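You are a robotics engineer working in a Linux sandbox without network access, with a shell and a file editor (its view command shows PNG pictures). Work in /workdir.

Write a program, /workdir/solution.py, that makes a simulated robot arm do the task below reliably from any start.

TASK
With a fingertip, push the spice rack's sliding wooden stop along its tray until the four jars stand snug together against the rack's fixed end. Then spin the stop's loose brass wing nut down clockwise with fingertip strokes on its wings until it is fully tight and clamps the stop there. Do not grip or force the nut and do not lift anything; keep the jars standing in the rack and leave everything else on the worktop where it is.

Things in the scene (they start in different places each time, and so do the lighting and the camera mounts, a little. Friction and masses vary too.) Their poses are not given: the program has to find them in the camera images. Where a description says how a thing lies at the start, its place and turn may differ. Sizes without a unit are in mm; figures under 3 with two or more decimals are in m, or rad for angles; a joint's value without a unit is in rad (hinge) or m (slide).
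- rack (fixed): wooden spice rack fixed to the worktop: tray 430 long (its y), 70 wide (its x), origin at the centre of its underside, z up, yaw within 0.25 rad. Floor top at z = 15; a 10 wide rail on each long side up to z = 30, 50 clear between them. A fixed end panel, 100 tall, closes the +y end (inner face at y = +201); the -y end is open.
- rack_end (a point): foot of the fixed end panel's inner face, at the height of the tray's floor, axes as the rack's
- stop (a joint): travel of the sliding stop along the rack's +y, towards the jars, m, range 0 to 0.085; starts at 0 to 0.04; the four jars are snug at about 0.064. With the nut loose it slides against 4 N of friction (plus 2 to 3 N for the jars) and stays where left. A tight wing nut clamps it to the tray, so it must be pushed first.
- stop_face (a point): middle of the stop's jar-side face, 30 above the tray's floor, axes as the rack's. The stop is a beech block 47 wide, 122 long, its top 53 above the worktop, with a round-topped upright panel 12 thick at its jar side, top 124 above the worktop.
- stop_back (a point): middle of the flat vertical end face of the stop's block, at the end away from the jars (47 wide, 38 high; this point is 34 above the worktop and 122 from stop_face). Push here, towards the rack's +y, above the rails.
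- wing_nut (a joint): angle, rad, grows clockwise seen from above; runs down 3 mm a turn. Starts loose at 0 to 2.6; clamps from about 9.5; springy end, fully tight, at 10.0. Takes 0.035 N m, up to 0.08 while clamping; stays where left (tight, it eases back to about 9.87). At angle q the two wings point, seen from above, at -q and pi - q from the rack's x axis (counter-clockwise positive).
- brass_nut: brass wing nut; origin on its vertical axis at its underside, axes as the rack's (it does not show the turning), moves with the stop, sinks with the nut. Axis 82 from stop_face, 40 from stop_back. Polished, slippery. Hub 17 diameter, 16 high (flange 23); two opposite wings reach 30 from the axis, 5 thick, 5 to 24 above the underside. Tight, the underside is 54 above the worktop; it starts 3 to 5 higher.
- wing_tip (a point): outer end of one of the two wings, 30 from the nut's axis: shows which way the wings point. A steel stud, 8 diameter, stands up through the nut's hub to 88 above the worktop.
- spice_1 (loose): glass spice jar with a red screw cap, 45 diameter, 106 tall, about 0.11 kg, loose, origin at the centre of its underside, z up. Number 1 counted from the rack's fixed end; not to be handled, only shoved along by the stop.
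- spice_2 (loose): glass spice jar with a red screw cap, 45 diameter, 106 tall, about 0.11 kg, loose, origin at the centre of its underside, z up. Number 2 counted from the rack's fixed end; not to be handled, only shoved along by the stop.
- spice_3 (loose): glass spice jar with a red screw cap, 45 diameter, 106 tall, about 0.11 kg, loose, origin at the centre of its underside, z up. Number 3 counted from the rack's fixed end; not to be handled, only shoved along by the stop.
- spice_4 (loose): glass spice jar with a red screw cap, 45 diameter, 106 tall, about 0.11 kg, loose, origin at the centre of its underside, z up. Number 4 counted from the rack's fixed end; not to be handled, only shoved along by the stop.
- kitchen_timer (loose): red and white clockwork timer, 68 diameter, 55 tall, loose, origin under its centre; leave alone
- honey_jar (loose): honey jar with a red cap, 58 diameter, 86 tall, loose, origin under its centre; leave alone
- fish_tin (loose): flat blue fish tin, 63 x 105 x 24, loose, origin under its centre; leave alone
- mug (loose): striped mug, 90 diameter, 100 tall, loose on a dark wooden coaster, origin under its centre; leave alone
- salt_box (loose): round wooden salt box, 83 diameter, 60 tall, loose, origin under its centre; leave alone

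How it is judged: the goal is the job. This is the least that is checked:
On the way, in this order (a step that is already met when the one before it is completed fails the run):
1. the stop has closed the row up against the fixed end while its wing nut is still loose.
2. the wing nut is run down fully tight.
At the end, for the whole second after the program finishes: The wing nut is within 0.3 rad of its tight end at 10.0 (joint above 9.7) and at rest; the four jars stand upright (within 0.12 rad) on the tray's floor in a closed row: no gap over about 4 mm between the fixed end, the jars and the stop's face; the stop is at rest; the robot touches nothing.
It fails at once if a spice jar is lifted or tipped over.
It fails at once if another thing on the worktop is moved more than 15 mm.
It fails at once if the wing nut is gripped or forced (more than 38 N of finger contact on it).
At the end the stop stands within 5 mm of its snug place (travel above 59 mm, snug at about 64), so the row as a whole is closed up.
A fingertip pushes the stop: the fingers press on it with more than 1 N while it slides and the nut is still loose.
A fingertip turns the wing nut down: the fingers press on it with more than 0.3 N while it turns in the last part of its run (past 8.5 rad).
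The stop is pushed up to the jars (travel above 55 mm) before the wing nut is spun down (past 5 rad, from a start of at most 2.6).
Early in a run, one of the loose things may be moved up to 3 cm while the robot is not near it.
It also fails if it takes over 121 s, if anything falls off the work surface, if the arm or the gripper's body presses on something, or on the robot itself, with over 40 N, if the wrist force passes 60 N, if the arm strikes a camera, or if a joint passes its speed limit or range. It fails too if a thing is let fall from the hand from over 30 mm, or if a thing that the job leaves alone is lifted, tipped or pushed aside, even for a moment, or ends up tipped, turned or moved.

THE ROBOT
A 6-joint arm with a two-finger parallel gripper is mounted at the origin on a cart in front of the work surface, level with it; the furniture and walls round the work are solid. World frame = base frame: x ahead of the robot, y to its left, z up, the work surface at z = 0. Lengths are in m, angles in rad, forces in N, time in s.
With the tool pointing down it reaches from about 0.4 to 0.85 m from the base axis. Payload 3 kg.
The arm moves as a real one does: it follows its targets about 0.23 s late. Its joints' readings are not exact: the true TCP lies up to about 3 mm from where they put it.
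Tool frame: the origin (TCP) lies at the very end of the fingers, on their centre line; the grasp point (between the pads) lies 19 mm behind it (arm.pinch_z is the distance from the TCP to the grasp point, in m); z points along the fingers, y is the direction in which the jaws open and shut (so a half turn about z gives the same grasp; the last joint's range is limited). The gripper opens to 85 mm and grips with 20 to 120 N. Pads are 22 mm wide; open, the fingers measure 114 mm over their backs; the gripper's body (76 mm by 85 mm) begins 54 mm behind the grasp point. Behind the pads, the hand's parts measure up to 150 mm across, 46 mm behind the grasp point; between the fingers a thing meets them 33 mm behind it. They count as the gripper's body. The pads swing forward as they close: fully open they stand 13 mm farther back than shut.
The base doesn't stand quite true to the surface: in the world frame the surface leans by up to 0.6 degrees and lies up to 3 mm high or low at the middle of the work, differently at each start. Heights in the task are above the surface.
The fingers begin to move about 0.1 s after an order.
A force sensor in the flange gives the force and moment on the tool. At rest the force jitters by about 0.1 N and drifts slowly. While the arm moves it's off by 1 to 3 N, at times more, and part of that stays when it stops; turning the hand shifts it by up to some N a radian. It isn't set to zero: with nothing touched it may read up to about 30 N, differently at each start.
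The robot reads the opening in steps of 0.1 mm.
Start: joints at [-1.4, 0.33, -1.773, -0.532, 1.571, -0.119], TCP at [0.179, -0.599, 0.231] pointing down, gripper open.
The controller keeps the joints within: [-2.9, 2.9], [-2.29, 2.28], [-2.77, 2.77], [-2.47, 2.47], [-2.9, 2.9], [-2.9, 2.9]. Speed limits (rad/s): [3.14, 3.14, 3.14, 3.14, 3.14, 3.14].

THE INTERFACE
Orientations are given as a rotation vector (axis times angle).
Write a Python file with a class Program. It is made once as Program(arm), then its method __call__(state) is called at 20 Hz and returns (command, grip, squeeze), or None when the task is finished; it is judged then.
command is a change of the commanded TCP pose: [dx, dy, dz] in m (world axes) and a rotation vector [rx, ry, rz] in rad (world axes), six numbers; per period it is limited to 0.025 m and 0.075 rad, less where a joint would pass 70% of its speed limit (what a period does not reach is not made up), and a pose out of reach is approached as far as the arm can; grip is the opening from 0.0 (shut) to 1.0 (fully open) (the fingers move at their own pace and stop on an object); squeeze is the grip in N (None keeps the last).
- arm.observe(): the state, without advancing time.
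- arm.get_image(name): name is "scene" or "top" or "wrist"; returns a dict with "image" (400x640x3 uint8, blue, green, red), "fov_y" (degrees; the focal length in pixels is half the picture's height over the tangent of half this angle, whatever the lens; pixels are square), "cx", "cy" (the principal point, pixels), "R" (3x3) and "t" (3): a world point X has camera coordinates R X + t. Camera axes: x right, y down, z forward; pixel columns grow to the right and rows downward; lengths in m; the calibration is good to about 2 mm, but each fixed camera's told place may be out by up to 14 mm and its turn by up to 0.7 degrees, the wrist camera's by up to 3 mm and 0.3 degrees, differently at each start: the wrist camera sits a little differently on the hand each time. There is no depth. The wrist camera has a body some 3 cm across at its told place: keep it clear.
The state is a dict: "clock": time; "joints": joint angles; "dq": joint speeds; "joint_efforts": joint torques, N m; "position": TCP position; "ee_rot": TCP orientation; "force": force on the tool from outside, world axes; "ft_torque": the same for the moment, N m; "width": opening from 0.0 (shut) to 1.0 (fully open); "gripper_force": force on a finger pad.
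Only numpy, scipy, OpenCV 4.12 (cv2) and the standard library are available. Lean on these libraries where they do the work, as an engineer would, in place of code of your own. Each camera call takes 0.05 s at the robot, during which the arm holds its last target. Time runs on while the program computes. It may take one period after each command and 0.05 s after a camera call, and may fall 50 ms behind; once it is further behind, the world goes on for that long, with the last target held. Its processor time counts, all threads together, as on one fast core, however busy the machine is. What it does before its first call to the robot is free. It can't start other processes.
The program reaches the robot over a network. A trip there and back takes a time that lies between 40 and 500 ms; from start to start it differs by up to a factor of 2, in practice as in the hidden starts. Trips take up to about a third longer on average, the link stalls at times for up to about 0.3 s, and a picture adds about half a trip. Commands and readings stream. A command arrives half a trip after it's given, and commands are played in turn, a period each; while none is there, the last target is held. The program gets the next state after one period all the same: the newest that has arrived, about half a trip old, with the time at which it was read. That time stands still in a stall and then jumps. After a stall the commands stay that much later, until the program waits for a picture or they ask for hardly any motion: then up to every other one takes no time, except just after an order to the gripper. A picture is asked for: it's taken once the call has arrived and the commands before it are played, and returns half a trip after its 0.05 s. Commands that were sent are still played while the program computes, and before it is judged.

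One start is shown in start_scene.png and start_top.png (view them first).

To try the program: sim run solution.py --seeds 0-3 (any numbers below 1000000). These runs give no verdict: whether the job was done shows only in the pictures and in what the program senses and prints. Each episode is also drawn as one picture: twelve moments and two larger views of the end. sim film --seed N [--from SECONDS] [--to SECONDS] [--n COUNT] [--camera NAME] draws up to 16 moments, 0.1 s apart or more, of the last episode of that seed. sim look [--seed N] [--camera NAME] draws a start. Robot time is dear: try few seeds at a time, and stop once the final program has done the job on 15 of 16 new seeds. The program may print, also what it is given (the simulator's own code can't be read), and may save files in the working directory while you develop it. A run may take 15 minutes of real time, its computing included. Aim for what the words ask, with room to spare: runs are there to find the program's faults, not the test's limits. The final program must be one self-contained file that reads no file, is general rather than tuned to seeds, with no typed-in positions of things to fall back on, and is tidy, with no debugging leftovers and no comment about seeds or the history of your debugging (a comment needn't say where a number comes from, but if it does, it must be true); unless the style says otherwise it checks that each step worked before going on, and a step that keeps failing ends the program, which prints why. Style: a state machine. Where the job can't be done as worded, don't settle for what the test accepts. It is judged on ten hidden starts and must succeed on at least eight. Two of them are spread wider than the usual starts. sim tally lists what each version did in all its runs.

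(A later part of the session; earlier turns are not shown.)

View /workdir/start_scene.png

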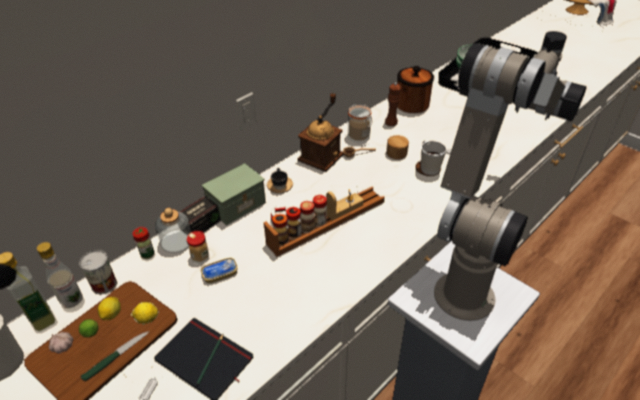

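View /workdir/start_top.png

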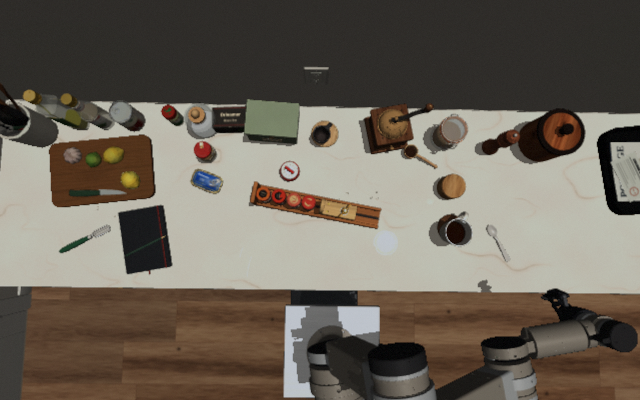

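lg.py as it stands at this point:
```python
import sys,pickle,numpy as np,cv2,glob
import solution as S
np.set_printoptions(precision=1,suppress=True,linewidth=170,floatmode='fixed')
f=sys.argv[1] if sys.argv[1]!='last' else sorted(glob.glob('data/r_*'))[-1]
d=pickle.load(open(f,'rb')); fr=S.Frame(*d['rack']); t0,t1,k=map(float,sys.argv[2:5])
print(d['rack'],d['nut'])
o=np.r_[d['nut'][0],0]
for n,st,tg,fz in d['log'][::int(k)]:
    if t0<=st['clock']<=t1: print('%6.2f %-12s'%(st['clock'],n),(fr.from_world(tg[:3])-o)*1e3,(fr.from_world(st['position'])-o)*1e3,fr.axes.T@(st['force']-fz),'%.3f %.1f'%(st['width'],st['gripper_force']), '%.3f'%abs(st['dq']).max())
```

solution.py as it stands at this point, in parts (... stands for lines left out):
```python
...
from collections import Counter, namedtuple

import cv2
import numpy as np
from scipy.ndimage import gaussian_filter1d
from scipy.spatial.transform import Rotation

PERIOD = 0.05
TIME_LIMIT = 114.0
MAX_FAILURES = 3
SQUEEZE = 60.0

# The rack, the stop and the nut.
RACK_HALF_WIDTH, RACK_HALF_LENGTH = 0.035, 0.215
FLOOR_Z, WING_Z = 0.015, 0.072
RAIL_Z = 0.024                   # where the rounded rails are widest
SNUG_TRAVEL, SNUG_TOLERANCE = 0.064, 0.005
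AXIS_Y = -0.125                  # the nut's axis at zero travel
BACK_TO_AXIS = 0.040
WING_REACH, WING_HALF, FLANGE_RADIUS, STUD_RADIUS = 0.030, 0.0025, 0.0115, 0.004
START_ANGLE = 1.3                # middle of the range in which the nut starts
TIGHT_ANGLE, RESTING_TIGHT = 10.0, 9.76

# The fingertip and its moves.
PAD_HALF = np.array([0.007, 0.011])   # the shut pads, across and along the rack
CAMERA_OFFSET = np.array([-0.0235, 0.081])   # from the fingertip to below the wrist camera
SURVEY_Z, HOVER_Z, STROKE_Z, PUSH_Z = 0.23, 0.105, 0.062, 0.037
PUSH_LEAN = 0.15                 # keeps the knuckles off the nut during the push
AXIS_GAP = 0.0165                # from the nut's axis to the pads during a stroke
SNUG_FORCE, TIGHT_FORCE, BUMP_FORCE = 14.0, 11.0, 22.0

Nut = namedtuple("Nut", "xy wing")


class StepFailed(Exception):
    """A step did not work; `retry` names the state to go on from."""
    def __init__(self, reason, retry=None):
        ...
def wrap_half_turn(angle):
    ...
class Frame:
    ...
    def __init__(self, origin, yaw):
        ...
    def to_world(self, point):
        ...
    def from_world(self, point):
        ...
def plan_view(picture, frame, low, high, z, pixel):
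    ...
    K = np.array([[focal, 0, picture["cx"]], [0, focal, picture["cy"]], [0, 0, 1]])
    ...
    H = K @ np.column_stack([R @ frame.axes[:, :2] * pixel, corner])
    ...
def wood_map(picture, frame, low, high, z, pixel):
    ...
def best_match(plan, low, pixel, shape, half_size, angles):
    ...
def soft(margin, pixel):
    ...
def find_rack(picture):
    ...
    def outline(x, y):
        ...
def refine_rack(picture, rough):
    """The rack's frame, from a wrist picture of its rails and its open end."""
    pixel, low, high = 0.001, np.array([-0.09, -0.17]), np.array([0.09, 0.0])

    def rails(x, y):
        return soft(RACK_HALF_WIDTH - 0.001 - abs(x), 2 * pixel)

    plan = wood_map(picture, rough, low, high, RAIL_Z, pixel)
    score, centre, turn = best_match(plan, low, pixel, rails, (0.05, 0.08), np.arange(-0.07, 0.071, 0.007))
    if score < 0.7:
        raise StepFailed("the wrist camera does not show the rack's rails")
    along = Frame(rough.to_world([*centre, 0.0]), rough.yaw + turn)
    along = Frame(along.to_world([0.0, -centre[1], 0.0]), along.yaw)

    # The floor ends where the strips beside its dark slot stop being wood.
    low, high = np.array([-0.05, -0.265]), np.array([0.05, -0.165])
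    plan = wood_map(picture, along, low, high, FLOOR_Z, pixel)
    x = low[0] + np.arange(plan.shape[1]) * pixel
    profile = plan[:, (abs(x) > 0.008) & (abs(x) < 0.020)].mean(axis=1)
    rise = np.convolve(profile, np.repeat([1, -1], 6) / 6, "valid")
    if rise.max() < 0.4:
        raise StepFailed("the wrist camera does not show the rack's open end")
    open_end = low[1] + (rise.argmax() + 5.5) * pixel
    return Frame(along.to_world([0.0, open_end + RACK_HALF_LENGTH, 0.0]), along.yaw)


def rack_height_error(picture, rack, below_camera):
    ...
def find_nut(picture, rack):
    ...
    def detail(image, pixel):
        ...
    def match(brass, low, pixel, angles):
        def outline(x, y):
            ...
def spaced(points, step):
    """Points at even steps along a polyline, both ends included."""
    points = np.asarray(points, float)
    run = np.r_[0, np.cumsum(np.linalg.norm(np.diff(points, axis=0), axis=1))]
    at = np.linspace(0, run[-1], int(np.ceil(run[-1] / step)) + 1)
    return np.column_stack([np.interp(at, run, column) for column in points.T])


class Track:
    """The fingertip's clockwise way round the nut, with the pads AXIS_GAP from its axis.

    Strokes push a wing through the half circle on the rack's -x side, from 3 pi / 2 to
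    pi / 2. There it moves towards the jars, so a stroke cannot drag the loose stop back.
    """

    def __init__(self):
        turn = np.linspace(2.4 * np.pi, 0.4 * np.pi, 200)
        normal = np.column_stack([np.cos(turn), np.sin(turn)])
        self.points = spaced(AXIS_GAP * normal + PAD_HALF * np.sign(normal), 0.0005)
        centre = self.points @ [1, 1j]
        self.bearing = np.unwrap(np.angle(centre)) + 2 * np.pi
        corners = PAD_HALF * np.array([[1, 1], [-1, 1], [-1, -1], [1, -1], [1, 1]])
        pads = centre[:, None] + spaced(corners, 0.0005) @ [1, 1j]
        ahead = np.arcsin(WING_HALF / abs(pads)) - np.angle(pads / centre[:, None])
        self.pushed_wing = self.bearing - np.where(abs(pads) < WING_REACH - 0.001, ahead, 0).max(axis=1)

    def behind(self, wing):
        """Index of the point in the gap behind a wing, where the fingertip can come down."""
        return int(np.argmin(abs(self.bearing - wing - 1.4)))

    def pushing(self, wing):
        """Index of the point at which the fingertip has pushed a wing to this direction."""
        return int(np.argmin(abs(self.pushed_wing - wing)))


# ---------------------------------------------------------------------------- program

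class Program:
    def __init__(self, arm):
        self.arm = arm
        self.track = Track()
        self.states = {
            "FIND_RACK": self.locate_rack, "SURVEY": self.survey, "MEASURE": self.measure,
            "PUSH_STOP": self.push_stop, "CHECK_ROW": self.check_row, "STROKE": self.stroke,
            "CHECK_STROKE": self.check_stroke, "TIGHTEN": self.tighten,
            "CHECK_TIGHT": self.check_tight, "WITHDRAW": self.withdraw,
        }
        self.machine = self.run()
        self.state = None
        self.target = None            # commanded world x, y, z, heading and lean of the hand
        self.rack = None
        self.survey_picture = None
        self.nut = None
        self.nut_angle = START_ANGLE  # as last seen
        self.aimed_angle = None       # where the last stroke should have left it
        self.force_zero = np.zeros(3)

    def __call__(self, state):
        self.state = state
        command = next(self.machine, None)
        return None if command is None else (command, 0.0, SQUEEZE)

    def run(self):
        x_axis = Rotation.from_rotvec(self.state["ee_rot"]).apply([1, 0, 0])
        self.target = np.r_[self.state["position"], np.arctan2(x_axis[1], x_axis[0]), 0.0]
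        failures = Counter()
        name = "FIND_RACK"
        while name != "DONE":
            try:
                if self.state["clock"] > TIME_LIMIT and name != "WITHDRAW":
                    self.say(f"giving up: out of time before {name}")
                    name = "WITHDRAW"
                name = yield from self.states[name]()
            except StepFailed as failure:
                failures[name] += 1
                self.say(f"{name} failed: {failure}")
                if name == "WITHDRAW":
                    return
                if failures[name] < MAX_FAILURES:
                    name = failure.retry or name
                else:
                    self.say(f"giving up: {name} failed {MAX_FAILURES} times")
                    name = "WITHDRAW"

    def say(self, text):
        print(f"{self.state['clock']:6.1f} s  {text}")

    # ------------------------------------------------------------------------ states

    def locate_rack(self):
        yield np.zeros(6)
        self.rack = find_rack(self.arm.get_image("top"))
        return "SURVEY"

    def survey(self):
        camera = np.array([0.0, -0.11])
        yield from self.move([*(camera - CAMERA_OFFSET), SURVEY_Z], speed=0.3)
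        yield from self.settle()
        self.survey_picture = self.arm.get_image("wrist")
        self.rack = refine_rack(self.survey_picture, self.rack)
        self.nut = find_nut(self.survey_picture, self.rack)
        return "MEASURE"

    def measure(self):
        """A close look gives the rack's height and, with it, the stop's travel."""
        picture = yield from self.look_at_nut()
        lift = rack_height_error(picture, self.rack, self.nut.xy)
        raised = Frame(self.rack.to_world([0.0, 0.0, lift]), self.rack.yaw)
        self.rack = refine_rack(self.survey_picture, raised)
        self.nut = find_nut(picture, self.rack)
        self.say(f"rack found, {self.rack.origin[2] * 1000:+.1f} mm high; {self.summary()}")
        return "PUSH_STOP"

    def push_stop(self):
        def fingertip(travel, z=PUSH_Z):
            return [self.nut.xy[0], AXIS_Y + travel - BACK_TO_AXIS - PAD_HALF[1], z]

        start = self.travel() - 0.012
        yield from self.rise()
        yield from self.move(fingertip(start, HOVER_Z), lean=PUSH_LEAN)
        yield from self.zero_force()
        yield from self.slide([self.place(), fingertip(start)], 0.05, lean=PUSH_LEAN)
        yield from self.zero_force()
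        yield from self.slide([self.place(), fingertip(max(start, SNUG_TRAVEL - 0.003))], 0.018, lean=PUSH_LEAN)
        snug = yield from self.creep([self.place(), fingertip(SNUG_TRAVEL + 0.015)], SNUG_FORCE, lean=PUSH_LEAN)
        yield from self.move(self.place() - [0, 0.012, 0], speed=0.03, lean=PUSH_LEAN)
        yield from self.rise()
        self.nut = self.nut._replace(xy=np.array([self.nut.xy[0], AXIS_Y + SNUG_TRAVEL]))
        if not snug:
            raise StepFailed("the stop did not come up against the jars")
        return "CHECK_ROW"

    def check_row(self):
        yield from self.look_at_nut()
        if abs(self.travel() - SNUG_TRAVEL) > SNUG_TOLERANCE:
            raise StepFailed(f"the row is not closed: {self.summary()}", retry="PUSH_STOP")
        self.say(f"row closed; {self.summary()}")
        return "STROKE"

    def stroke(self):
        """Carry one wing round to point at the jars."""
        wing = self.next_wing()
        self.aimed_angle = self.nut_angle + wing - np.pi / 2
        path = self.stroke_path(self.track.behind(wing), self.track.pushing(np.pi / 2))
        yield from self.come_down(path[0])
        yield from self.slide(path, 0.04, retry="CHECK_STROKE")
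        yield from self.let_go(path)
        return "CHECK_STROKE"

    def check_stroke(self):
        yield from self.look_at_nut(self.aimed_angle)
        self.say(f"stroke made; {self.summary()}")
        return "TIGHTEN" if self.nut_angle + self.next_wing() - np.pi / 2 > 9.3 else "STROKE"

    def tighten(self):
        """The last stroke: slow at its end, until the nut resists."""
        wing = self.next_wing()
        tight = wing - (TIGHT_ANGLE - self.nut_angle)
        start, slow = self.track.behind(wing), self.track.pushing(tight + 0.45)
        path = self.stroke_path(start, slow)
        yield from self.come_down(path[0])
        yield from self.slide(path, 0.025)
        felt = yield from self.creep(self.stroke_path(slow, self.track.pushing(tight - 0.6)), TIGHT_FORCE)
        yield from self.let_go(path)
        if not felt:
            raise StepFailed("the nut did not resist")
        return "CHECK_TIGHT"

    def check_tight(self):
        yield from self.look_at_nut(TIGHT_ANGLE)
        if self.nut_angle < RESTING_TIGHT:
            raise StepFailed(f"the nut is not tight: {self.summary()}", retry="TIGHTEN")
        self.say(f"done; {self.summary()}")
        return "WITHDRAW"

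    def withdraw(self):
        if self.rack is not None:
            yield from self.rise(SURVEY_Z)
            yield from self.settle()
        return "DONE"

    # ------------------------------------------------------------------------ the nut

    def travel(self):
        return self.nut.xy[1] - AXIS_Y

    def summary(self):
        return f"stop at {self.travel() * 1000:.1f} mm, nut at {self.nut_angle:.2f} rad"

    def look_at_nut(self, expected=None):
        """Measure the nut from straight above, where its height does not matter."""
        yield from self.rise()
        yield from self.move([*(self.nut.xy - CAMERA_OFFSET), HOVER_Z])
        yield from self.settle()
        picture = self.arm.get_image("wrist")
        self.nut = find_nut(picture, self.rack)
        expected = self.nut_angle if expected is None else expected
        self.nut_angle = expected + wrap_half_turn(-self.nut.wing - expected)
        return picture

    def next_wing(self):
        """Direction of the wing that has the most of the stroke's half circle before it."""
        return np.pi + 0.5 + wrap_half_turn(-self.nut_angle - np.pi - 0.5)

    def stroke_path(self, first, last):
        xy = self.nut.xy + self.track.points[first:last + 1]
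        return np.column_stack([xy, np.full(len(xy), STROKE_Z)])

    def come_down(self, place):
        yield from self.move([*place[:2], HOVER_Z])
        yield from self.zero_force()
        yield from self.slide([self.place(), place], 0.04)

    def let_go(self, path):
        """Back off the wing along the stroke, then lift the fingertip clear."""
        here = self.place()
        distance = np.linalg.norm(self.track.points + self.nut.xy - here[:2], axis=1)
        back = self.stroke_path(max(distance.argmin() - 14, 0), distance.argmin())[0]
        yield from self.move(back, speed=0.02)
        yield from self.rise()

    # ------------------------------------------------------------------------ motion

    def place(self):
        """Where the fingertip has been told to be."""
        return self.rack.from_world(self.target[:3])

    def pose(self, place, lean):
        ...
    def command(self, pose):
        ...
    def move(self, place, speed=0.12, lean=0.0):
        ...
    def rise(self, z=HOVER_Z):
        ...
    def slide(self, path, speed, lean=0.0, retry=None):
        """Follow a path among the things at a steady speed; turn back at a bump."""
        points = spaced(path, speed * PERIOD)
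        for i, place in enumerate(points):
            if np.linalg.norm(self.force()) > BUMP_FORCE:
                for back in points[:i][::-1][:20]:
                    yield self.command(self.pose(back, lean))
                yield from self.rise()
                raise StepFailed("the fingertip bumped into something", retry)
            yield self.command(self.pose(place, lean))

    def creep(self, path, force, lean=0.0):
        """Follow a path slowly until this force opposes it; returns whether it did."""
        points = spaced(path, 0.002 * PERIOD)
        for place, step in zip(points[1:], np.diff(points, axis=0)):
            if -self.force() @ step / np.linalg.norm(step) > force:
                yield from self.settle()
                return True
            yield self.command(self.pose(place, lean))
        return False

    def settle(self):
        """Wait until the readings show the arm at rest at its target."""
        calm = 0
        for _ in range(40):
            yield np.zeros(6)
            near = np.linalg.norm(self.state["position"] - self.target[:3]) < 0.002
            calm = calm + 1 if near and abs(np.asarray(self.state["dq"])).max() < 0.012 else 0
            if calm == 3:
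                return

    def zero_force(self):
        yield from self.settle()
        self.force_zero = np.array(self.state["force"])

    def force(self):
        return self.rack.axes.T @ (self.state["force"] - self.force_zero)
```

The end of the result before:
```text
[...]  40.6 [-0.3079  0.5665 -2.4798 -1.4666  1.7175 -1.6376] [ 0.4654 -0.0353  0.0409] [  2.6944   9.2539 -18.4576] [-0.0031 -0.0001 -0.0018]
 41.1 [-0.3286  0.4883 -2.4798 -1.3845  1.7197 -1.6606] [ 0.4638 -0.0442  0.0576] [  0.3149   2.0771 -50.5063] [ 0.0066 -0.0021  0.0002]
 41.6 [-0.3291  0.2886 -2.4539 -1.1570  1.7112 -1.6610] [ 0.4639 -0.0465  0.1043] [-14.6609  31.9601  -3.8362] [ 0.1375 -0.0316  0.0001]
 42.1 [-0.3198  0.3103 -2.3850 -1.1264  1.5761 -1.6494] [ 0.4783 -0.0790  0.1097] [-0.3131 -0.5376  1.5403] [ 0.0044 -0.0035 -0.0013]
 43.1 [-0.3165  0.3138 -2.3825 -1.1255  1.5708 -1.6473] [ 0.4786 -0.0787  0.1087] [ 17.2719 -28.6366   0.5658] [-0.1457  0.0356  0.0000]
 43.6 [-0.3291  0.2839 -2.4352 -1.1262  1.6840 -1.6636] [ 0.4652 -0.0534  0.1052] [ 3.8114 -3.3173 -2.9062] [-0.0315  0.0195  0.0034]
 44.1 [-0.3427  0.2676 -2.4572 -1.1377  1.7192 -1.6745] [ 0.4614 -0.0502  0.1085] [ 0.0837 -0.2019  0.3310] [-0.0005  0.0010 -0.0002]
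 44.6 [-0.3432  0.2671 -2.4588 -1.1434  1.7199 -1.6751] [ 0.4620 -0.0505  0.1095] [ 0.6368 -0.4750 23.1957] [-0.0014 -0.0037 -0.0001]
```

```bash
cd /workdir; python3 - <<'E'
s=open('solution.py').read()
def rep(a,b):
    global s
    assert s.count(a)==1,(a,s.count(a)); s=s.replace(a,b)
rep('SNUG_TRAVEL, SNUG_TOLERANCE = 0.064, 0.005','SNUG_TRAVEL = 0.064\nCLOSED_TRAVEL = (0.061, 0.073)   # the jars can stagger, which shortens the row a little')
rep('if abs(self.travel() - SNUG_TRAVEL) > SNUG_TOLERANCE:','if not CLOSED_TRAVEL[0] < self.travel() < CLOSED_TRAVEL[1]:')
rep('SNUG_FORCE, TIGHT_FORCE, BUMP_FORCE = 14.0, 11.0, 22.0','SNUG_FORCE, TIGHT_FORCE, BUMP_FORCE = 9.5, 10.0, 22.0')
rep(s[s.index("    def creep"):s.index("    def settle")],'''    def creep(self, path, force, lean=0.0):
        """Follow a path slowly until the pads bear this force; returns whether they did."""
        for place in spaced(path, 0.002 * PERIOD):
            # Each of the two shut pads reports half of what presses on them.
            if 2 * self.state["gripper_force"] > force or self.force() > BUMP_FORCE:
                return True
            yield self.command(self.pose(place, lean))
        return False

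''')
rep('if np.linalg.norm(self.force()) > BUMP_FORCE','if self.force() > BUMP_FORCE')
rep('return self.rack.axes.T @ (self.state["force"] - self.force_zero)','return np.linalg.norm(self.state["force"] - self.force_zero)')
open('solution.py','w').write(s)
E
cat solution.py devtail.py > dev.py; sim run dev.py --seeds 0
```

```text
seed 0: ran (66.66 s)
  peaks (forces smoothed over 0.04 s; joint_speed as a share of its limit): {'wrist_N': 15.53, 'joint_speed': 0.25}
  printed:
       6.6 s  rack found, +3.2 mm high; stop at 3.0 mm, nut at 0.32 rad
      23.2 s  row closed; stop at 68.0 mm, nut at 0.33 rad
      30.7 s  stroke made; stop at 68.5 mm, nut at 1.86 rad
      39.2 s  stroke made; stop at 68.5 mm, nut at 4.98 rad
      47.6 s  stroke made; stop at 68.0 mm, nut at 8.12 rad
      62.2 s  done; stop at 68.0 mm, nut at 10.00 rad
    data/r_921556091.pkl
seed 0 drawn, picture: /workdir/pics/film_8_0.png
1 run
```

```bash
cd /workdir; python3 lg.py last 39 46.5 2; python3 lg.py last 50 61 3
```

View /workdir/pics/film_8_0.png

```text
(array([0.5, 0.1, 0.0]), np.float64(-0.2400000000000001)) (array([ 0.0, -0.1]), np.float64(2.57))
 39.10 CHECK_STROKE [ 23.5 -80.5 105.0] [ 23.4 -80.1 105.9] [-1.1  2.2  1.0] 0.000 0.0 0.012
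 39.19 STROKE       [ 23.5 -79.3 105.0] [ 23.5 -80.5 105.7] [-0.7  1.8  0.3] 0.000 0.0 0.007
 39.67 STROKE       [ 23.5 -70.3 105.0] [ 23.6 -80.8 105.6] [-0.6  1.8  0.7] 0.000 0.0 0.001
 39.78 STROKE       [ 23.5 -54.6 105.0] [ 23.6 -80.8 105.6] [-0.7  1.6  0.5] 0.000 0.0 0.002
 39.90 STROKE       [ 23.5 -36.6 105.0] [ 23.6 -80.8 105.6] [-0.4  1.7  0.5] 0.000 0.0 0.004
 39.98 STROKE       [ 23.5 -20.9 105.0] [ 23.6 -80.8 105.6] [-0.5  1.7  0.4] 0.000 0.0 0.004
 40.08 STROKE       [ 23.5 -11.9 105.0] [ 24.0 -80.6 105.7] [-0.8 -1.4 -0.0] 0.000 0.0 0.084
 40.17 STROKE       [ 23.5 -10.7 105.0] [ 24.0 -74.6 105.6] [0.4 0.2 1.0] 0.000 0.0 0.206
 40.30 STROKE       [ 23.5 -10.7 105.0] [ 24.1 -58.2 105.5] [-1.2  1.1 -0.3] 0.000 0.0 0.321
 40.40 STROKE       [ 23.5 -10.7 105.0] [ 24.1 -42.6 105.5] [-0.6  0.2  1.0] 0.000 0.0 0.312
 40.49 STROKE       [ 23.5 -10.7 105.0] [ 24.1 -29.6 105.5] [0.4 0.2 0.2] 0.000 0.0 0.261
 40.60 STROKE       [ 23.5 -10.7 105.0] [ 23.8 -19.1 105.5] [-0.1  1.6 -0.3] 0.000 0.0 0.134
 40.67 STROKE       [ 23.5 -10.7 105.0] [ 23.7 -15.3 105.5] [-0.1 -0.1  0.4] 0.000 0.0 0.078
 40.77 STROKE       [ 23.5 -10.7 105.0] [ 23.6 -12.7 105.6] [-0.3  0.4 -0.0] 0.000 0.0 0.035
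 40.91 STROKE       [ 23.5 -10.7 105.0] [ 23.6 -11.5 105.5] [-0.9  0.2  0.4] 0.000 0.0 0.012
 40.94 STROKE       [ 23.5 -10.7 105.0] [ 23.6 -11.4 105.6] [0.0 0.0 0.0] 0.000 0.0 0.009
 41.07 STROKE       [ 23.5 -10.7 101.1] [ 23.6 -11.1 105.5] [ 0.5 -0.0 -0.1] 0.000 0.0 0.003
 41.19 STROKE       [ 23.5 -10.7  97.2] [ 23.6 -11.0 105.6] [ 0.8 -0.0 -0.4] 0.000 0.0 0.003
 41.31 STROKE       [ 23.5 -10.7  93.3] [ 23.6 -11.0 105.6] [ 0.8  0.1 -0.3] 0.000 0.0 0.002
 41.40 STROKE       [ 23.5 -10.7  89.4] [ 23.6 -11.0 105.5] [ 0.9 -0.2  0.2] 0.000 0.0 0.012
 41.45 STROKE       [ 23.5 -10.7  85.5] [ 23.3 -11.0 104.8] [1.6 0.2 0.1] 0.000 0.0 0.042
 41.53 STROKE       [ 23.5 -10.7  81.5] [ 22.5 -10.9 102.3] [ 0.5  0.4 -0.9] 0.000 0.0 0.083
 41.68 STROKE       [ 23.5 -10.7  77.6] [ 24.9 -10.6  99.6] [ 0.1  0.2 -0.1] 0.000 0.0 0.166
 41.80 STROKE       [ 23.5 -10.7  73.7] [ 26.0 -10.5  96.3] [ 1.0 -0.2  0.5] 0.000 0.0 0.170
 41.89 STROKE       [ 23.5 -10.7  69.8] [ 25.1 -10.6  92.2] [ 0.7  0.7 -0.1] 0.000 0.0 0.169
 41.96 STROKE       [ 23.5 -10.7  65.9] [ 24.7 -10.6  89.3] [ 0.9 -0.0  0.4] 0.000 0.0 0.168
 42.11 STROKE       [ 23.5 -10.7  62.0] [ 24.1 -10.7  83.1] [1.1 0.3 0.4] 0.000 0.0 0.164
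 42.21 STROKE       [ 23.4 -12.7  62.0] [ 23.9 -10.7  79.1] [1.6 1.0 0.1] 0.000 0.0 0.163
 42.30 STROKE       [ 22.4 -16.5  62.0] [ 23.8 -10.7  75.4] [ 1.4 -0.3 -0.1] 0.000 0.0 0.160
 42.39 STROKE       [ 20.5 -20.0  62.0] [ 23.7 -10.7  71.8] [1.1 0.7 0.3] 0.000 0.0 0.162
 42.48 STROKE       [ 17.9 -22.9  62.0] [ 23.7 -10.7  68.6] [ 1.6 -0.1  0.6] 0.000 0.0 0.152
 42.59 STROKE       [ 14.6 -25.1  62.0] [ 23.5 -10.7  65.0] [ 1.4  0.1 -0.1] 0.000 0.0 0.086
 42.68 STROKE       [ 10.9 -26.5  62.0] [ 22.8 -10.8  63.7] [ 2.0  0.5 -0.6] 0.000 0.0 0.065
 42.76 STROKE       [  7.0 -27.0  62.0] [ 22.0 -11.6  63.1] [ 1.5  0.7 -0.1] 0.000 0.0 0.101
 42.89 STROKE       [  3.1 -27.0  62.0] [ 19.9 -16.4  62.0] [ 1.4  0.8 -0.7] 0.000 0.0 0.084
 42.96 STROKE       [ -0.9 -27.0  62.0] [ 18.2 -19.0  61.1] [ 1.3  0.5 -0.6] 0.000 0.0 0.097
 43.10 STROKE       [ -4.9 -27.0  62.0] [ 13.7 -23.4  59.6] [ 1.6 -0.0 -0.4] 0.000 0.0 0.118
 43.18 STROKE       [ -8.8 -26.9  62.0] [ 11.3 -25.1  60.3] [ 0.9  1.3 -0.7] 0.000 0.0 0.121
 43.29 STROKE       [-12.7 -26.0  62.0] [  7.8 -26.2  61.3] [ 3.2  0.4 -0.9] -0.000 0.8 0.119
 43.41 STROKE       [-16.2 -24.2  62.0] [  3.9 -26.8  62.0] [ 2.8  0.3 -1.1] -0.000 0.8 0.124
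 43.48 STROKE       [-19.2 -21.6  62.0] [  1.4 -26.9  62.2] [ 3.2  0.4 -0.3] -0.000 0.7 0.126
 43.58 STROKE       [-21.5 -18.4  62.0] [ -2.7 -27.1  62.4] [ 3.1  0.3 -0.6] -0.000 0.6 0.123
 43.70 STROKE       [-22.9 -14.8  62.0] [ -7.3 -27.3  62.4] [ 2.0 -0.6 -0.4] -0.000 0.5 0.120
 43.80 STROKE       [-23.5 -10.9  62.0] [-10.7 -27.5  62.5] [ 3.4 -0.2 -0.5] -0.000 0.7 0.107
 43.88 STROKE       [-23.5  -6.9  62.0] [-13.1 -27.5  62.6] [ 4.2 -0.4 -0.7] -0.000 0.9 0.096
 43.99 STROKE       [-23.5  -2.9  62.0] [-16.9 -25.0  62.6] [ 2.7 -2.0  0.2] -0.000 0.6 0.078
 44.10 STROKE       [-23.5   1.0  62.0] [-19.8 -21.1  62.5] [ 2.3 -1.6 -0.3] -0.000 0.6 0.092
 44.17 STROKE       [-23.5   5.0  62.0] [-21.1 -18.5  62.5] [ 2.0 -0.6 -0.4] -0.000 0.6 0.083
 44.23 STROKE       [-23.5   8.9  62.0] [-22.0 -16.2  62.5] [ 1.7 -1.7 -0.4] -0.000 0.6 0.079
 44.39 STROKE       [-23.4  12.9  62.0] [-23.5 -10.5  62.5] [ 1.6 -1.9 -0.6] -0.000 0.7 0.085
 44.48 STROKE       [-22.6  16.7  62.0] [-24.3  -7.5  62.5] [ 1.9 -1.9 -0.7] 0.000 1.1 0.089
 44.59 STROKE       [-20.9  20.3  62.0] [-25.3  -3.0  62.6] [ 1.5 -2.6 -0.4] 0.000 1.0 0.090
 44.66 STROKE       [-18.5  23.4  62.0] [-24.4  -0.2  63.5] [ 0.2 -2.6 -1.2] -0.000 1.6 0.090
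 44.79 STROKE       [-15.3  25.8  62.0] [-23.4   5.1  64.1] [-0.3 -3.3 -0.9] -0.000 1.4 0.091
 44.89 STROKE       [-11.7  27.3  62.0] [-22.8   9.2  64.6] [-0.2 -2.1 -0.3] -0.000 1.1 0.087
 45.01 STROKE       [-10.1  27.6  62.0] [-22.2  13.8  64.1] [-0.2 -2.0  0.5] -0.000 0.9 0.079
 45.10 STROKE       [-12.3  26.8  62.0] [-21.3  17.2  63.5] [-0.8 -1.7 -0.5] -0.000 0.8 0.088
 45.17 STROKE       [-15.0  25.7  62.0] [-20.1  19.7  63.2] [-0.6 -1.4  0.1] -0.000 0.7 0.098
 45.26 STROKE       [-16.2  25.2  62.0] [-18.2  22.1  63.0] [-0.5 -0.8 -0.4] -0.000 0.7 0.110
 45.38 STROKE       [-16.2  25.2  67.0] [-14.9  24.8  62.7] [-1.9 -1.4 -0.4] -0.000 1.2 0.116
 45.48 STROKE       [-16.2  25.2  79.8] [-12.4  26.2  62.6] [-2.0 -0.9 -0.9] -0.000 1.0 0.055
 45.56 STROKE       [-16.2  25.2  94.2] [-11.9  26.5  62.6] [-1.5 -0.7 -0.6] -0.000 0.9 0.004
 45.69 STROKE       [-16.2  25.2 103.7] [-11.9  26.5  62.6] [-1.5 -0.8 -0.5] -0.000 0.9 0.001
 45.79 CHECK_STROKE [-15.9  24.5 105.0] [-13.5  26.2  61.7] [ 0.9 -0.3 -0.1] -0.000 0.0 0.055
 45.83 CHECK_STROKE [-13.8  18.8 105.0] [-14.4  26.1  61.7] [ 0.8  0.5 -1.7] 0.000 0.0 0.087
 45.97 CHECK_STROKE [ -9.8   8.1 105.0] [-14.8  26.0  70.2] [ 1.0 -0.2 -1.2] 0.000 0.0 0.408
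 46.08 CHECK_STROKE [ -4.3  -6.4 105.0] [-17.4  25.6  81.0] [ 0.9 -0.2 -0.2] 0.000 0.0 0.518
 46.18 CHECK_STROKE [  2.0 -23.3 105.0] [-19.2  25.3  90.1] [ 1.0 -0.0 -0.5] 0.000 0.0 0.397
 46.29 CHECK_STROKE [  8.5 -40.6 105.0] [-19.0  25.3  97.3] [ 1.3  0.1 -1.4] 0.000 0.0 0.211
 46.36 CHECK_STROKE [ 14.5 -56.6 105.0] [-18.2  24.7 100.1] [ 0.2  0.9 -0.9] 0.000 0.0 0.130
 46.43 CHECK_STROKE [ 19.3 -69.4 105.0] [-16.0  20.9 102.3] [ 0.4  1.8 -1.2] 0.000 0.0 0.163
(array([0.5, 0.1, 0.0]), np.float64(-0.2400000000000001)) (array([ 0.0, -0.1]), np.float64(2.57))
 50.04 TIGHTEN      [ 23.0 -11.2  79.6] [ 23.9 -11.2 100.4] [-0.1  1.0 -0.2] 0.000 0.0 0.163
 50.18 TIGHTEN      [ 23.0 -11.2  73.7] [ 25.5 -11.0  96.6] [-0.3  0.5 -0.1] 0.000 0.0 0.168
 50.36 TIGHTEN      [ 23.0 -11.2  67.9] [ 24.2 -11.1  89.0] [0.3 0.5 0.1] 0.000 0.0 0.168
 50.51 TIGHTEN      [ 23.0 -11.2  62.0] [ 23.6 -11.2  82.8] [-0.6  0.7 -0.9] 0.000 0.0 0.165
 50.66 TIGHTEN      [ 22.8 -13.6  62.0] [ 23.3 -11.2  76.8] [-0.1  0.9  0.1] 0.000 0.0 0.160
 50.73 TIGHTEN      [ 21.8 -17.2  62.0] [ 23.3 -11.2  73.8] [-0.4  0.6  0.3] 0.000 0.0 0.157
 50.92 TIGHTEN      [ 20.0 -20.4  62.0] [ 23.2 -11.2  66.9] [-0.7  0.6  0.0] 0.000 0.0 0.127
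 51.09 TIGHTEN      [ 17.6 -23.2  62.0] [ 22.9 -11.2  63.6] [-0.4  0.2 -0.5] 0.000 0.0 0.042
 51.27 TIGHTEN      [ 14.6 -25.4  62.0] [ 21.9 -11.6  62.8] [-0.4  1.2  0.3] 0.000 0.0 0.077
 51.34 TIGHTEN      [ 11.2 -26.8  62.0] [ 21.4 -13.3  62.4] [ 0.2  1.1 -0.0] 0.000 0.0 0.056
 51.56 TIGHTEN      [  7.6 -27.5  62.0] [ 18.8 -19.5  60.8] [0.3 1.1 0.0] 0.000 0.0 0.058
 51.72 TIGHTEN      [  3.9 -27.5  62.0] [ 16.0 -23.0  60.0] [-0.1 -0.1 -0.4] 0.000 0.0 0.067
 51.82 TIGHTEN      [  0.2 -27.5  62.0] [ 14.5 -24.6  60.8] [ 0.5  0.5 -0.1] 0.000 0.0 0.072
 52.00 TIGHTEN      [ -3.5 -27.5  62.0] [ 11.0 -26.6  61.9] [0.3 0.5 0.4] 0.000 0.0 0.078
 52.14 TIGHTEN      [ -7.2 -27.5  62.0] [  7.8 -27.2  62.3] [ 1.8  0.5 -0.9] -0.000 0.7 0.075
 52.31 TIGHTEN      [-10.9 -27.1  62.0] [  3.9 -27.5  62.6] [ 1.9  0.2 -0.7] -0.000 0.7 0.078
 52.46 TIGHTEN      [-14.4 -26.0  62.0] [  0.2 -27.9  62.6] [1.9 0.0 0.4] -0.000 0.7 0.080
 52.60 TIGHTEN      [-17.6 -24.1  62.0] [ -3.3 -28.1  62.6] [ 1.8 -0.1 -0.5] -0.000 0.6 0.079
 52.73 TIGHTEN      [-20.2 -21.5  62.0] [ -6.5 -28.2  62.5] [ 0.7 -0.4 -1.2] -0.000 0.6 0.081
 52.90 TIGHTEN      [-22.2 -18.4  62.0] [-10.4 -28.4  62.6] [ 1.8 -0.2 -0.1] -0.000 0.7 0.073
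 53.06 TIGHTEN      [-23.5 -14.9  62.0] [-13.8 -28.4  62.6] [ 1.3 -0.5  0.1] -0.000 0.6 0.063
 53.21 TIGHTEN      [-24.0 -11.3  62.0] [-17.1 -25.7  62.5] [ 1.8 -1.2  0.2] -0.000 0.6 0.052
 53.33 TIGHTEN      [-24.0 -11.1  62.0] [-19.5 -22.8  62.5] [ 0.3 -0.8 -0.4] -0.000 0.6 0.055
 53.50 TIGHTEN      [-24.0 -10.8  62.0] [-21.8 -18.9  62.5] [ 0.3 -1.2 -0.6] -0.000 0.6 0.054
 53.67 TIGHTEN      [-24.0 -10.5  62.0] [-23.2 -14.9  62.5] [ 0.7 -1.5 -1.0] -0.000 0.6 0.053
 53.80 TIGHTEN      [-24.0 -10.2  62.0] [-23.8 -12.7  62.5] [-0.1 -1.3 -0.3] -0.000 0.6 0.027
 53.96 TIGHTEN      [-24.0  -9.9  62.0] [-24.1 -11.5  62.5] [ 0.5 -1.7 -0.2] -0.000 0.6 0.012
 54.06 TIGHTEN      [-24.0  -9.6  62.0] [-24.2 -11.1  62.5] [ 0.4 -1.5  0.2] -0.000 0.6 0.008
 54.26 TIGHTEN      [-24.0  -9.3  62.0] [-24.3 -10.6  62.5] [ 0.7 -1.7  0.6] -0.000 0.6 0.005
 54.41 TIGHTEN      [-24.0  -9.0  62.0] [-24.4 -10.4  62.5] [ 0.4 -1.0  0.6] -0.000 0.6 0.004
 54.52 TIGHTEN      [-24.0  -8.7  62.0] [-24.4 -10.2  62.5] [ 0.2 -0.7  0.1] -0.000 0.6 0.004
 54.72 TIGHTEN      [-24.0  -8.4  62.0] [-24.5  -9.8  62.5] [ 0.6 -1.6  0.1] 0.000 1.0 0.005
 54.79 TIGHTEN      [-24.0  -8.1  62.0] [-24.6  -9.7  62.5] [ 0.8 -1.8 -0.1] 0.000 1.0 0.006
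 54.97 TIGHTEN      [-24.0  -7.8  62.0] [-24.7  -9.3  62.5] [ 0.0 -1.5 -0.2] 0.000 1.0 0.004
 55.15 TIGHTEN      [-24.0  -7.5  62.0] [-24.2  -8.9  62.8] [-1.5 -2.5 -1.5] -0.000 1.2 0.014
 55.29 TIGHTEN      [-24.0  -7.2  62.0] [-23.7  -8.5  63.1] [-2.0 -2.0 -1.5] -0.000 1.3 0.007
 55.43 TIGHTEN      [-24.0  -6.9  62.0] [-23.5  -8.2  63.3] [-1.8 -1.9 -1.7] -0.000 1.4 0.005
 55.61 TIGHTEN      [-24.0  -6.6  62.0] [-23.5  -7.9  63.1] [-1.1 -2.0  0.8] -0.000 1.4 0.003
 55.75 TIGHTEN      [-24.0  -6.3  62.0] [-23.5  -7.8  63.1] [-0.9 -2.7  1.1] -0.000 1.4 0.005
 55.91 TIGHTEN      [-24.0  -6.0  62.0] [-23.6  -7.4  63.1] [-0.5 -2.8  1.1] -0.000 1.4 0.005
 56.06 TIGHTEN      [-24.0  -5.7  62.0] [-23.6  -7.1  63.1] [-0.1 -3.0  1.0] 0.000 1.5 0.006
 56.22 TIGHTEN      [-24.0  -5.4  62.0] [-23.6  -6.7  63.1] [ 0.1 -3.6 -0.1] 0.000 1.5 0.006
 56.35 TIGHTEN      [-24.0  -5.1  62.0] [-23.6  -6.5  63.1] [ 0.5 -3.4 -0.3] 0.000 1.6 0.003
 56.50 TIGHTEN      [-24.0  -4.8  62.0] [-23.6  -6.2  63.1] [ 0.9 -4.0 -0.6] 0.000 1.6 0.005
 56.61 TIGHTEN      [-24.0  -4.5  62.0] [-23.7  -6.0  63.1] [ 0.9 -3.7 -0.2] 0.000 1.6 0.006
 56.81 TIGHTEN      [-24.0  -4.2  62.0] [-23.7  -5.5  62.9] [-0.9 -3.9  1.9] -0.000 1.8 0.011
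 56.92 TIGHTEN      [-24.0  -3.9  62.0] [-23.9  -5.3  62.6] [-0.7 -3.8  1.9] -0.000 1.8 0.006
 57.11 TIGHTEN      [-24.0  -3.6  62.0] [-23.8  -5.0  62.6] [-0.5 -4.1  1.5] -0.000 1.8 0.004
 57.23 TIGHTEN      [-24.0  -3.3  62.0] [-23.8  -4.7  62.7] [-0.2 -4.0  1.5] 0.000 1.8 0.005
 57.40 TIGHTEN      [-24.0  -3.0  62.0] [-24.0  -4.4  62.4] [-0.3 -3.6  0.7] 0.000 1.8 0.018
 57.55 TIGHTEN      [-24.0  -2.7  62.0] [-24.0  -4.2  62.4] [ 0.4 -3.9  0.5] 0.000 1.9 0.006
 57.67 TIGHTEN      [-24.0  -2.4  62.0] [-24.0  -3.9  62.5] [-0.3 -4.7 -0.4] 0.000 1.9 0.006
 57.83 TIGHTEN      [-24.0  -2.1  62.0] [-24.0  -3.5  62.6] [-0.1 -4.3 -1.1] 0.000 2.0 0.005
 57.98 TIGHTEN      [-24.0  -1.8  62.0] [-23.9  -3.0  62.6] [-0.2 -3.8 -2.2] 0.000 2.1 0.007
 58.14 TIGHTEN      [-24.0  -1.5  62.0] [-23.9  -2.7  62.7] [-0.8 -4.3 -1.8] -0.000 2.2 0.005
 58.30 TIGHTEN      [-24.0  -1.2  62.0] [-23.8  -2.3  62.6] [-1.3 -4.7  1.5] -0.000 2.2 0.005
 58.44 TIGHTEN      [-24.0  -0.9  62.0] [-23.8  -2.1  62.6] [-0.3 -4.7  1.5] -0.000 2.2 0.006
 58.61 TIGHTEN      [-24.0  -0.6  62.0] [-24.1  -1.7  62.3] [-0.5 -4.3  0.9] -0.000 2.2 0.003
 58.77 TIGHTEN      [-24.0  -0.3  62.0] [-24.2  -1.5  62.3] [-0.2 -4.3 -0.3] -0.000 2.2 0.005
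 58.89 TIGHTEN      [-24.0   0.0  62.0] [-24.3  -1.2  62.3] [-0.4 -4.3 -0.7] -0.000 2.3 0.006
 59.05 TIGHTEN      [-24.0   0.3  62.0] [-24.4  -1.0  62.3] [-0.5 -4.6 -0.3] -0.000 2.4 0.004
 59.21 TIGHTEN      [-24.0   0.6  62.0] [-24.4  -0.7  62.3] [-0.4 -5.1 -0.4] -0.000 2.5 0.005
 59.35 TIGHTEN      [-24.0   0.9  62.0] [-24.5  -0.4  62.3] [-0.6 -5.6 -0.5] -0.000 2.7 0.005
 59.47 TIGHTEN      [-24.0   1.2  62.0] [-24.3  -0.2  62.3] [-1.5 -5.7 -0.5] -0.000 3.1 0.004
 59.66 TIGHTEN      [-24.0   1.5  62.0] [-24.3   0.2  62.3] [-1.4 -7.2 -1.8] -0.000 3.7 0.007
 59.80 TIGHTEN      [-24.0   1.8  62.0] [-24.2   0.3  62.3] [-1.4 -9.8 -1.9] -0.000 4.6 0.005
 59.97 TIGHTEN      [-24.0   0.9  62.0] [-24.2   0.5  62.3] [ -0.9 -12.2  -2.2] -0.000 5.5 0.005
 60.08 TIGHTEN      [-24.0  -3.1  62.0] [-24.2   0.6  62.3] [ -0.7 -13.3  -2.2] -0.000 6.0 0.005
 60.26 TIGHTEN      [-24.0  -5.3  62.0] [-24.2   0.7  62.3] [ -1.2 -15.1  -2.0] -0.000 6.8 0.003
 60.39 TIGHTEN      [-24.0  -5.3  72.8] [-24.2   0.7  62.3] [ -0.9 -15.0  -2.5] -0.000 6.8 0.002
 60.55 TIGHTEN      [-24.0  -5.3  94.2] [-24.2   0.7  62.3] [ -1.3 -15.3  -2.3] -0.000 6.8 0.023
 60.71 TIGHTEN      [-24.0  -5.3 105.0] [-24.0  -0.1  62.3] [-3.5 -3.1  0.4] -0.000 2.2 0.024
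 60.80 CHECK_TIGHT  [-19.5 -12.5 105.0] [-24.7  -1.0  64.2] [ 0.4  0.7 -1.5] -0.000 0.0 0.300
 61.00 CHECK_TIGHT  [ -7.8 -31.4 105.0] [-26.4  -2.2  82.4] [ 0.4 -0.1 -0.8] 0.000 0.0 0.546
```

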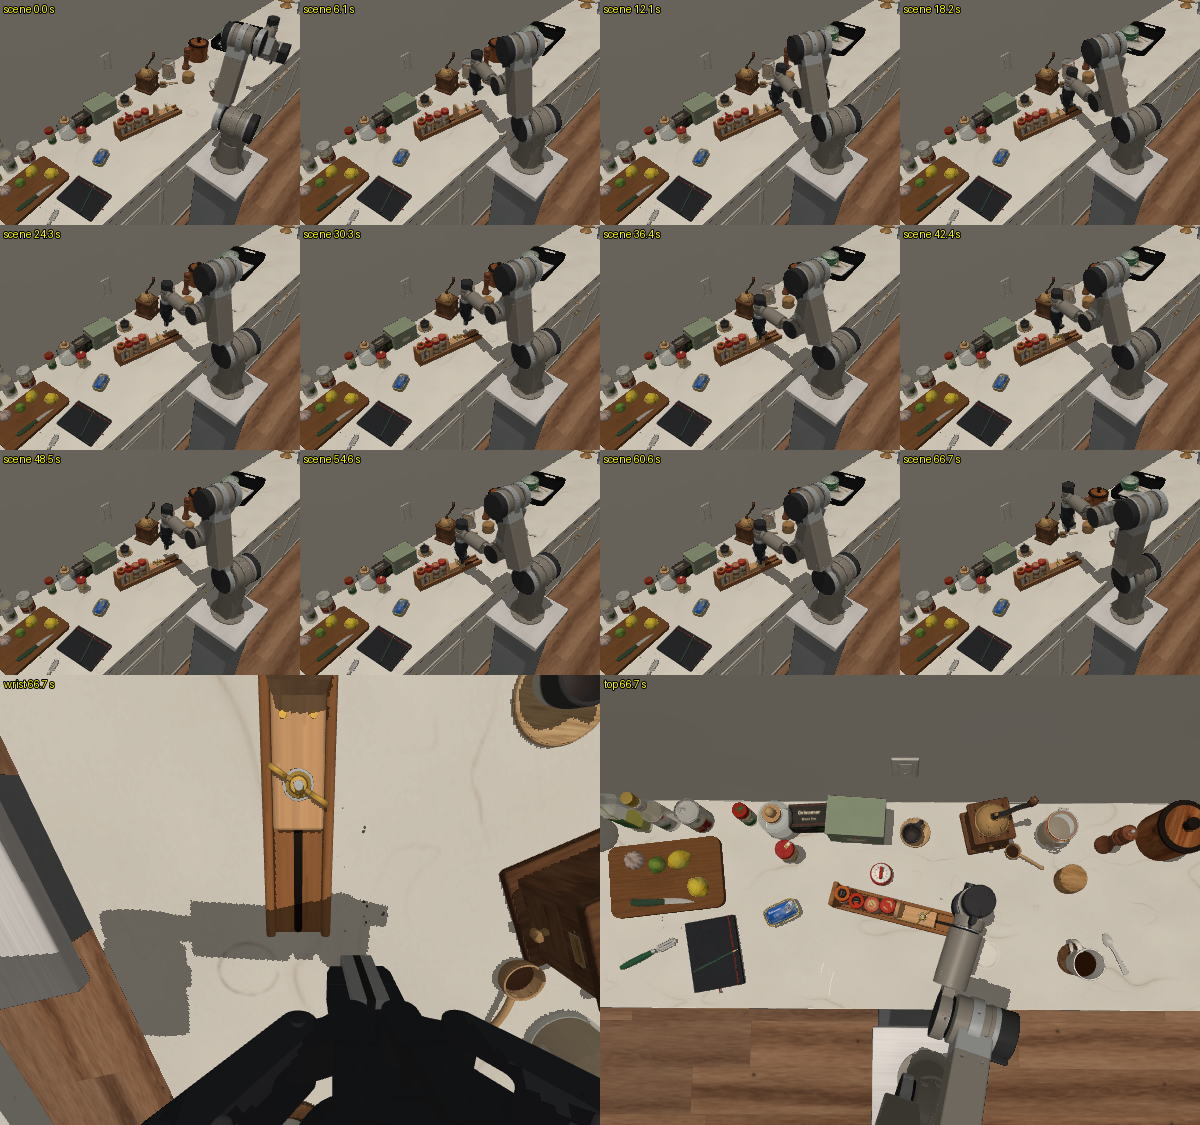

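```bash
cd /workdir; python3 - <<'E'
s=open('solution.py').read()
def rep(a,b):
    global s
    assert s.count(a)==1,(a,s.count(a)); s=s.replace(a,b)
rep('TIME_LIMIT = 114.0','TIME_LIMIT = 104.0               # no step is begun later than this')
rep('SQUEEZE = 60.0','SQUEEZE = 30.0')
rep('0.105, 0.062, 0.037','0.105, 0.064, 0.037')
rep('(0.061, 0.073)','(0.061, 0.076)')
rep('SNUG_FORCE, TIGHT_FORCE, BUMP_FORCE = 9.5, 10.0, 22.0','TOUCH_FORCE, SNUG_FORCE, TIGHT_FORCE, BUMP_FORCE = 0.4, 9.0, 10.0, 22.0\nCREEP_SPEED = 0.0016             # slow enough to stop in time over a slow link')
rep('np.array([-0.09, -0.17]), np.array([0.09, 0.0])','np.array([-0.095, -0.185]), np.array([0.095, -0.02])')
rep('''        self.force_zero = np.zeros(3)
''','''        self.force_zero = np.zeros(3)
        self.pad_peak = 0.0           # largest force on the pads since the force was zeroed
        self.failures = Counter()
''')
rep('''        self.state = state
''','''        self.state = state
        self.pad_peak = max(self.pad_peak, self.pad_force())
''')
rep('''        failures = Counter()
        name''','''        name''')
rep('                failures[name] += 1','                self.failures[name] += 1')
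rep('if failures[name] <','if self.failures[name] <')
rep(s[s.index("    def push_stop"):s.index("    def withdraw")],'''    def push_stop(self):
        """Push until the row resists, and no harder: more force only staggers the jars."""
        behind_axis = BACK_TO_AXIS + PAD_HALF[1]

        def fingertip(travel, z=PUSH_Z):
            return [self.nut.xy[0], AXIS_Y + travel - behind_axis, z]

        start = self.travel() - 0.012
        force = SNUG_FORCE + 3.0 * self.failures["CHECK_ROW"]
        yield from self.come_down(fingertip(start), PUSH_LEAN)
        yield from self.slide([self.place(), fingertip(max(start, SNUG_TRAVEL - 0.003))], 0.018)
        snug = yield from self.creep([self.place(), fingertip(SNUG_TRAVEL + 0.018)], force)
        self.nut = self.nut._replace(xy=self.place()[:2] + [0.0, behind_axis])
        yield from self.move(self.place() - [0.0, 0.012, 0.0], speed=0.03, lean=PUSH_LEAN)
        if not snug:
            raise StepFailed("the stop did not come up against the jars", retry="CHECK_ROW")
        return "CHECK_ROW"

    def check_row(self):
        yield from self.look_at_nut()
        self.require_closed_row()
        self.say(f"row closed; {self.summary()}")
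        return self.next_stroke()

    def stroke(self):
        """Carry one wing round to point at the jars."""
        wing = self.next_wing()
        self.aimed_angle = self.nut_angle + wing - np.pi / 2
        path = self.stroke_path(self.track.behind(wing), self.track.pushing(np.pi / 2))
        yield from self.come_down(path[0])
        yield from self.slide(path, 0.035, retry="CHECK_STROKE")
        yield from self.let_go()
        return "CHECK_STROKE"

    def check_stroke(self):
        """The wings look the same after a half turn, so the pads must have felt them too."""
        felt = self.pad_peak > TOUCH_FORCE
        yield from self.look_at_nut(self.aimed_angle if felt else None)
        self.require_closed_row()
        if not felt or self.nut_angle < self.aimed_angle - 0.5:
            raise StepFailed(f"the nut did not follow the stroke: {self.summary()}", retry=self.next_stroke())
        self.say(f"stroke made; {self.summary()}")
        return self.next_stroke()

    def tighten(self):
        """The last stroke: slow at its end, until the nut resists."""
        wing = self.next_wing()
        tight = wing - (TIGHT_ANGLE - self.nut_angle)
        start, slow = self.track.behind(wing), self.track.pushing(tight + 0.4)
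        path = self.stroke_path(start, slow)
        yield from self.come_down(path[0])
        yield from self.slide(path, 0.025, retry="CHECK_TIGHT")
        force = TIGHT_FORCE + 3.0 * self.failures["CHECK_TIGHT"]
        resisted = yield from self.creep(self.stroke_path(slow, self.track.pushing(tight - 0.5)), force)
        yield from self.let_go()
        if not resisted:
            # Still loose beyond its tight direction: it has half a turn more to go.
            yield from self.look_at_nut(TIGHT_ANGLE - np.pi)
            raise StepFailed(f"the nut did not resist: {self.summary()}", retry=self.next_stroke())
        return "CHECK_TIGHT"

    def check_tight(self):
        yield from self.look_at_nut(TIGHT_ANGLE - 0.5)
        if self.nut_angle < RESTING_TIGHT:
            raise StepFailed(f"the nut is not tight: {self.summary()}", retry="TIGHTEN")
        self.require_closed_row()
        self.say(f"done; {self.summary()}")
        return "WITHDRAW"

''')
rep('''    def look_at_nut(''','''    def require_closed_row(self):
        if not CLOSED_TRAVEL[0] < self.travel() < CLOSED_TRAVEL[1]:
            retry = "PUSH_STOP" if self.nut_angle < CLAMP_ANGLE else "WITHDRAW"
            raise StepFailed(f"the row is not closed: {self.summary()}", retry)

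    def next_stroke(self):
        return "TIGHTEN" if self.nut_angle + self.next_wing() - np.pi / 2 > CLAMP_ANGLE else "STROKE"

    def look_at_nut(''')
rep('TIGHT_ANGLE, RESTING_TIGHT = 10.0, 9.76','CLAMP_ANGLE, RESTING_TIGHT, TIGHT_ANGLE = 9.5, 9.8, 10.0')
rep(s[s.index("    def come_down"):s.index("    # ------------------------------------------------------------------------ motion")],'''    def let_go(self):
        """Back off the wing along the track."""
        here = np.linalg.norm(self.track.points + self.nut.xy - self.place()[:2], axis=1).argmin()
        yield from self.move(self.stroke_path(max(here - 14, 0), here)[0], speed=0.015)

''')
rep(s[s.index("    def slide"):s.index("    def settle")],'''    def come_down(self, place, lean=0.0):
        yield from self.rise()
        yield from self.move([*place[:2], HOVER_Z], lean=lean)
        yield from self.zero_force()
        yield from self.slide([self.place(), place], 0.04)

    def slide(self, path, speed, retry=None):
        """Follow a path among the things at a steady speed; turn back at a bump."""
        poses = [self.pose(place, self.target[4]) for place in spaced(path, speed * PERIOD)]
        for i, pose in enumerate(poses):
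            if self.force() > BUMP_FORCE:
                for back in poses[:i][::-1][:20]:
                    yield self.command(back)
                raise StepFailed("the fingertip bumped into something", retry)
            yield self.command(pose)

    def creep(self, path, force):
        """Follow a path slowly until the pads bear this force; returns whether they did."""
        for place in spaced(path, CREEP_SPEED * PERIOD):
            if self.pad_force() > force or self.force() > BUMP_FORCE:
                return True
            clock = self.state["clock"]
            yield self.command(self.pose(place, self.target[4]))
            while self.state["clock"] == clock:   # the link has stalled: do not go on blind
                yield np.zeros(6)
        return False

''')
rep('''        self.force_zero = np.array(self.state["force"])
''','''        self.force_zero = np.array(self.state["force"])
        self.pad_peak = 0.0
''')
s+='''
    def pad_force(self):
        """Each of the two shut pads reports half of what presses on them."""
        return 2 * self.state["gripper_force"]
'''
open('solution.py','w').write(s)
E
cat > devextra.py <<'E'

_E=Program
class Program(_E):
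    def withdraw(self):
        for k in range(6):
            for i in range(30): yield np.zeros(6)
            yield from self.look_at_nut(); self.say(self.summary())
        yield from self.rise(0.25)
        yield from self.move([0.0235,0.06,0.25]); yield from self.settle(); self.arm.get_image('wrist')
        return "DONE"
E
cat solution.py devextra.py devtail.py > dev.py; sim run dev.py --seeds 1-3
for s in $(seq 10 45); do sim look --seed $s --camera top; done | tail -1
```

```text
seed 1: ran (85.69 s, 0.07 s of it while the program computed)
  peaks (forces smoothed over 0.04 s; joint_speed as a share of its limit): {'wrist_N': 13.78, 'joint_speed': 0.21}
  printed:
       7.1 s  rack found, +0.0 mm high; stop at 32.5 mm, nut at 0.73 rad
      22.0 s  row closed; stop at 67.0 mm, nut at 0.73 rad
      29.3 s  stroke made; stop at 67.0 mm, nut at 1.69 rad
      38.2 s  stroke made; stop at 67.0 mm, nut at 4.83 rad
      47.4 s  stroke made; stop at 67.0 mm, nut at 7.95 rad
      64.9 s  done; stop at 67.0 mm, nut at 10.01 rad
      67.3 s  stop at 67.0 mm, nut at 10.01 rad
      69.7 s  stop at 67.0 mm, nut at 10.01 rad
      72.0 s  stop at 67.0 mm, nut at 10.01 rad
      74.4 s  stop at 67.0 mm, nut at 10.00 rad
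      76.8 s  stop at 67.0 mm, nut at 10.01 rad
      79.1 s  stop at 67.0 mm, nut at 10.01 rad
    data/r_921584103.pkl
seed 2: ran (79.01 s, 0.1 s of it while the program computed)
  peaks (forces smoothed over 0.04 s; joint_speed as a share of its limit): {'wrist_N': 15.49, 'joint_speed': 0.3}
  printed:
       6.7 s  rack found, -2.6 mm high; stop at 15.5 mm, nut at 1.33 rad
      24.1 s  row closed; stop at 68.5 mm, nut at 1.33 rad
      33.6 s  stroke made; stop at 68.5 mm, nut at 5.03 rad
      42.5 s  stroke made; stop at 68.5 mm, nut at 8.15 rad
      58.4 s  done; stop at 68.0 mm, nut at 10.01 rad
      60.7 s  stop at 68.0 mm, nut at 10.01 rad
      63.1 s  stop at 68.0 mm, nut at 10.01 rad
      65.4 s  stop at 68.0 mm, nut at 10.01 rad
      67.8 s  stop at 68.0 mm, nut at 10.01 rad
      70.1 s  stop at 68.0 mm, nut at 10.01 rad
      72.5 s  stop at 68.0 mm, nut at 10.01 rad
    data/r_921581524.pkl
seed 3: ran (75.98 s, 0.07 s of it while the program computed)
  peaks (forces smoothed over 0.04 s; joint_speed as a share of its limit): {'wrist_N': 14.75, 'joint_speed': 0.3}
  printed:
       6.8 s  rack found, -2.6 mm high; stop at 2.0 mm, nut at 2.53 rad
      22.8 s  row closed; stop at 67.0 mm, nut at 2.54 rad
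      30.9 s  stroke made; stop at 67.0 mm, nut at 4.92 rad
      39.9 s  stroke made; stop at 67.0 mm, nut at 8.04 rad
      55.3 s  done; stop at 67.5 mm, nut at 10.01 rad
      57.6 s  stop at 67.0 mm, nut at 10.00 rad
      60.0 s  stop at 67.0 mm, nut at 10.00 rad
      62.3 s  stop at 67.0 mm, nut at 10.01 rad
      64.7 s  stop at 67.0 mm, nut at 10.00 rad
      67.0 s  stop at 67.0 mm, nut at 10.00 rad
      69.3 s  stop at 67.0 mm, nut at 10.01 rad
    data/r_921581700.pkl
seed 1 drawn, picture: /workdir/pics/film_11_1.png
seed 2 drawn, picture: /workdir/pics/film_11_2.png
seed 3 drawn, picture: /workdir/pics/film_11_3.png
3 run
picture: /workdir/pics/look_44.png
```

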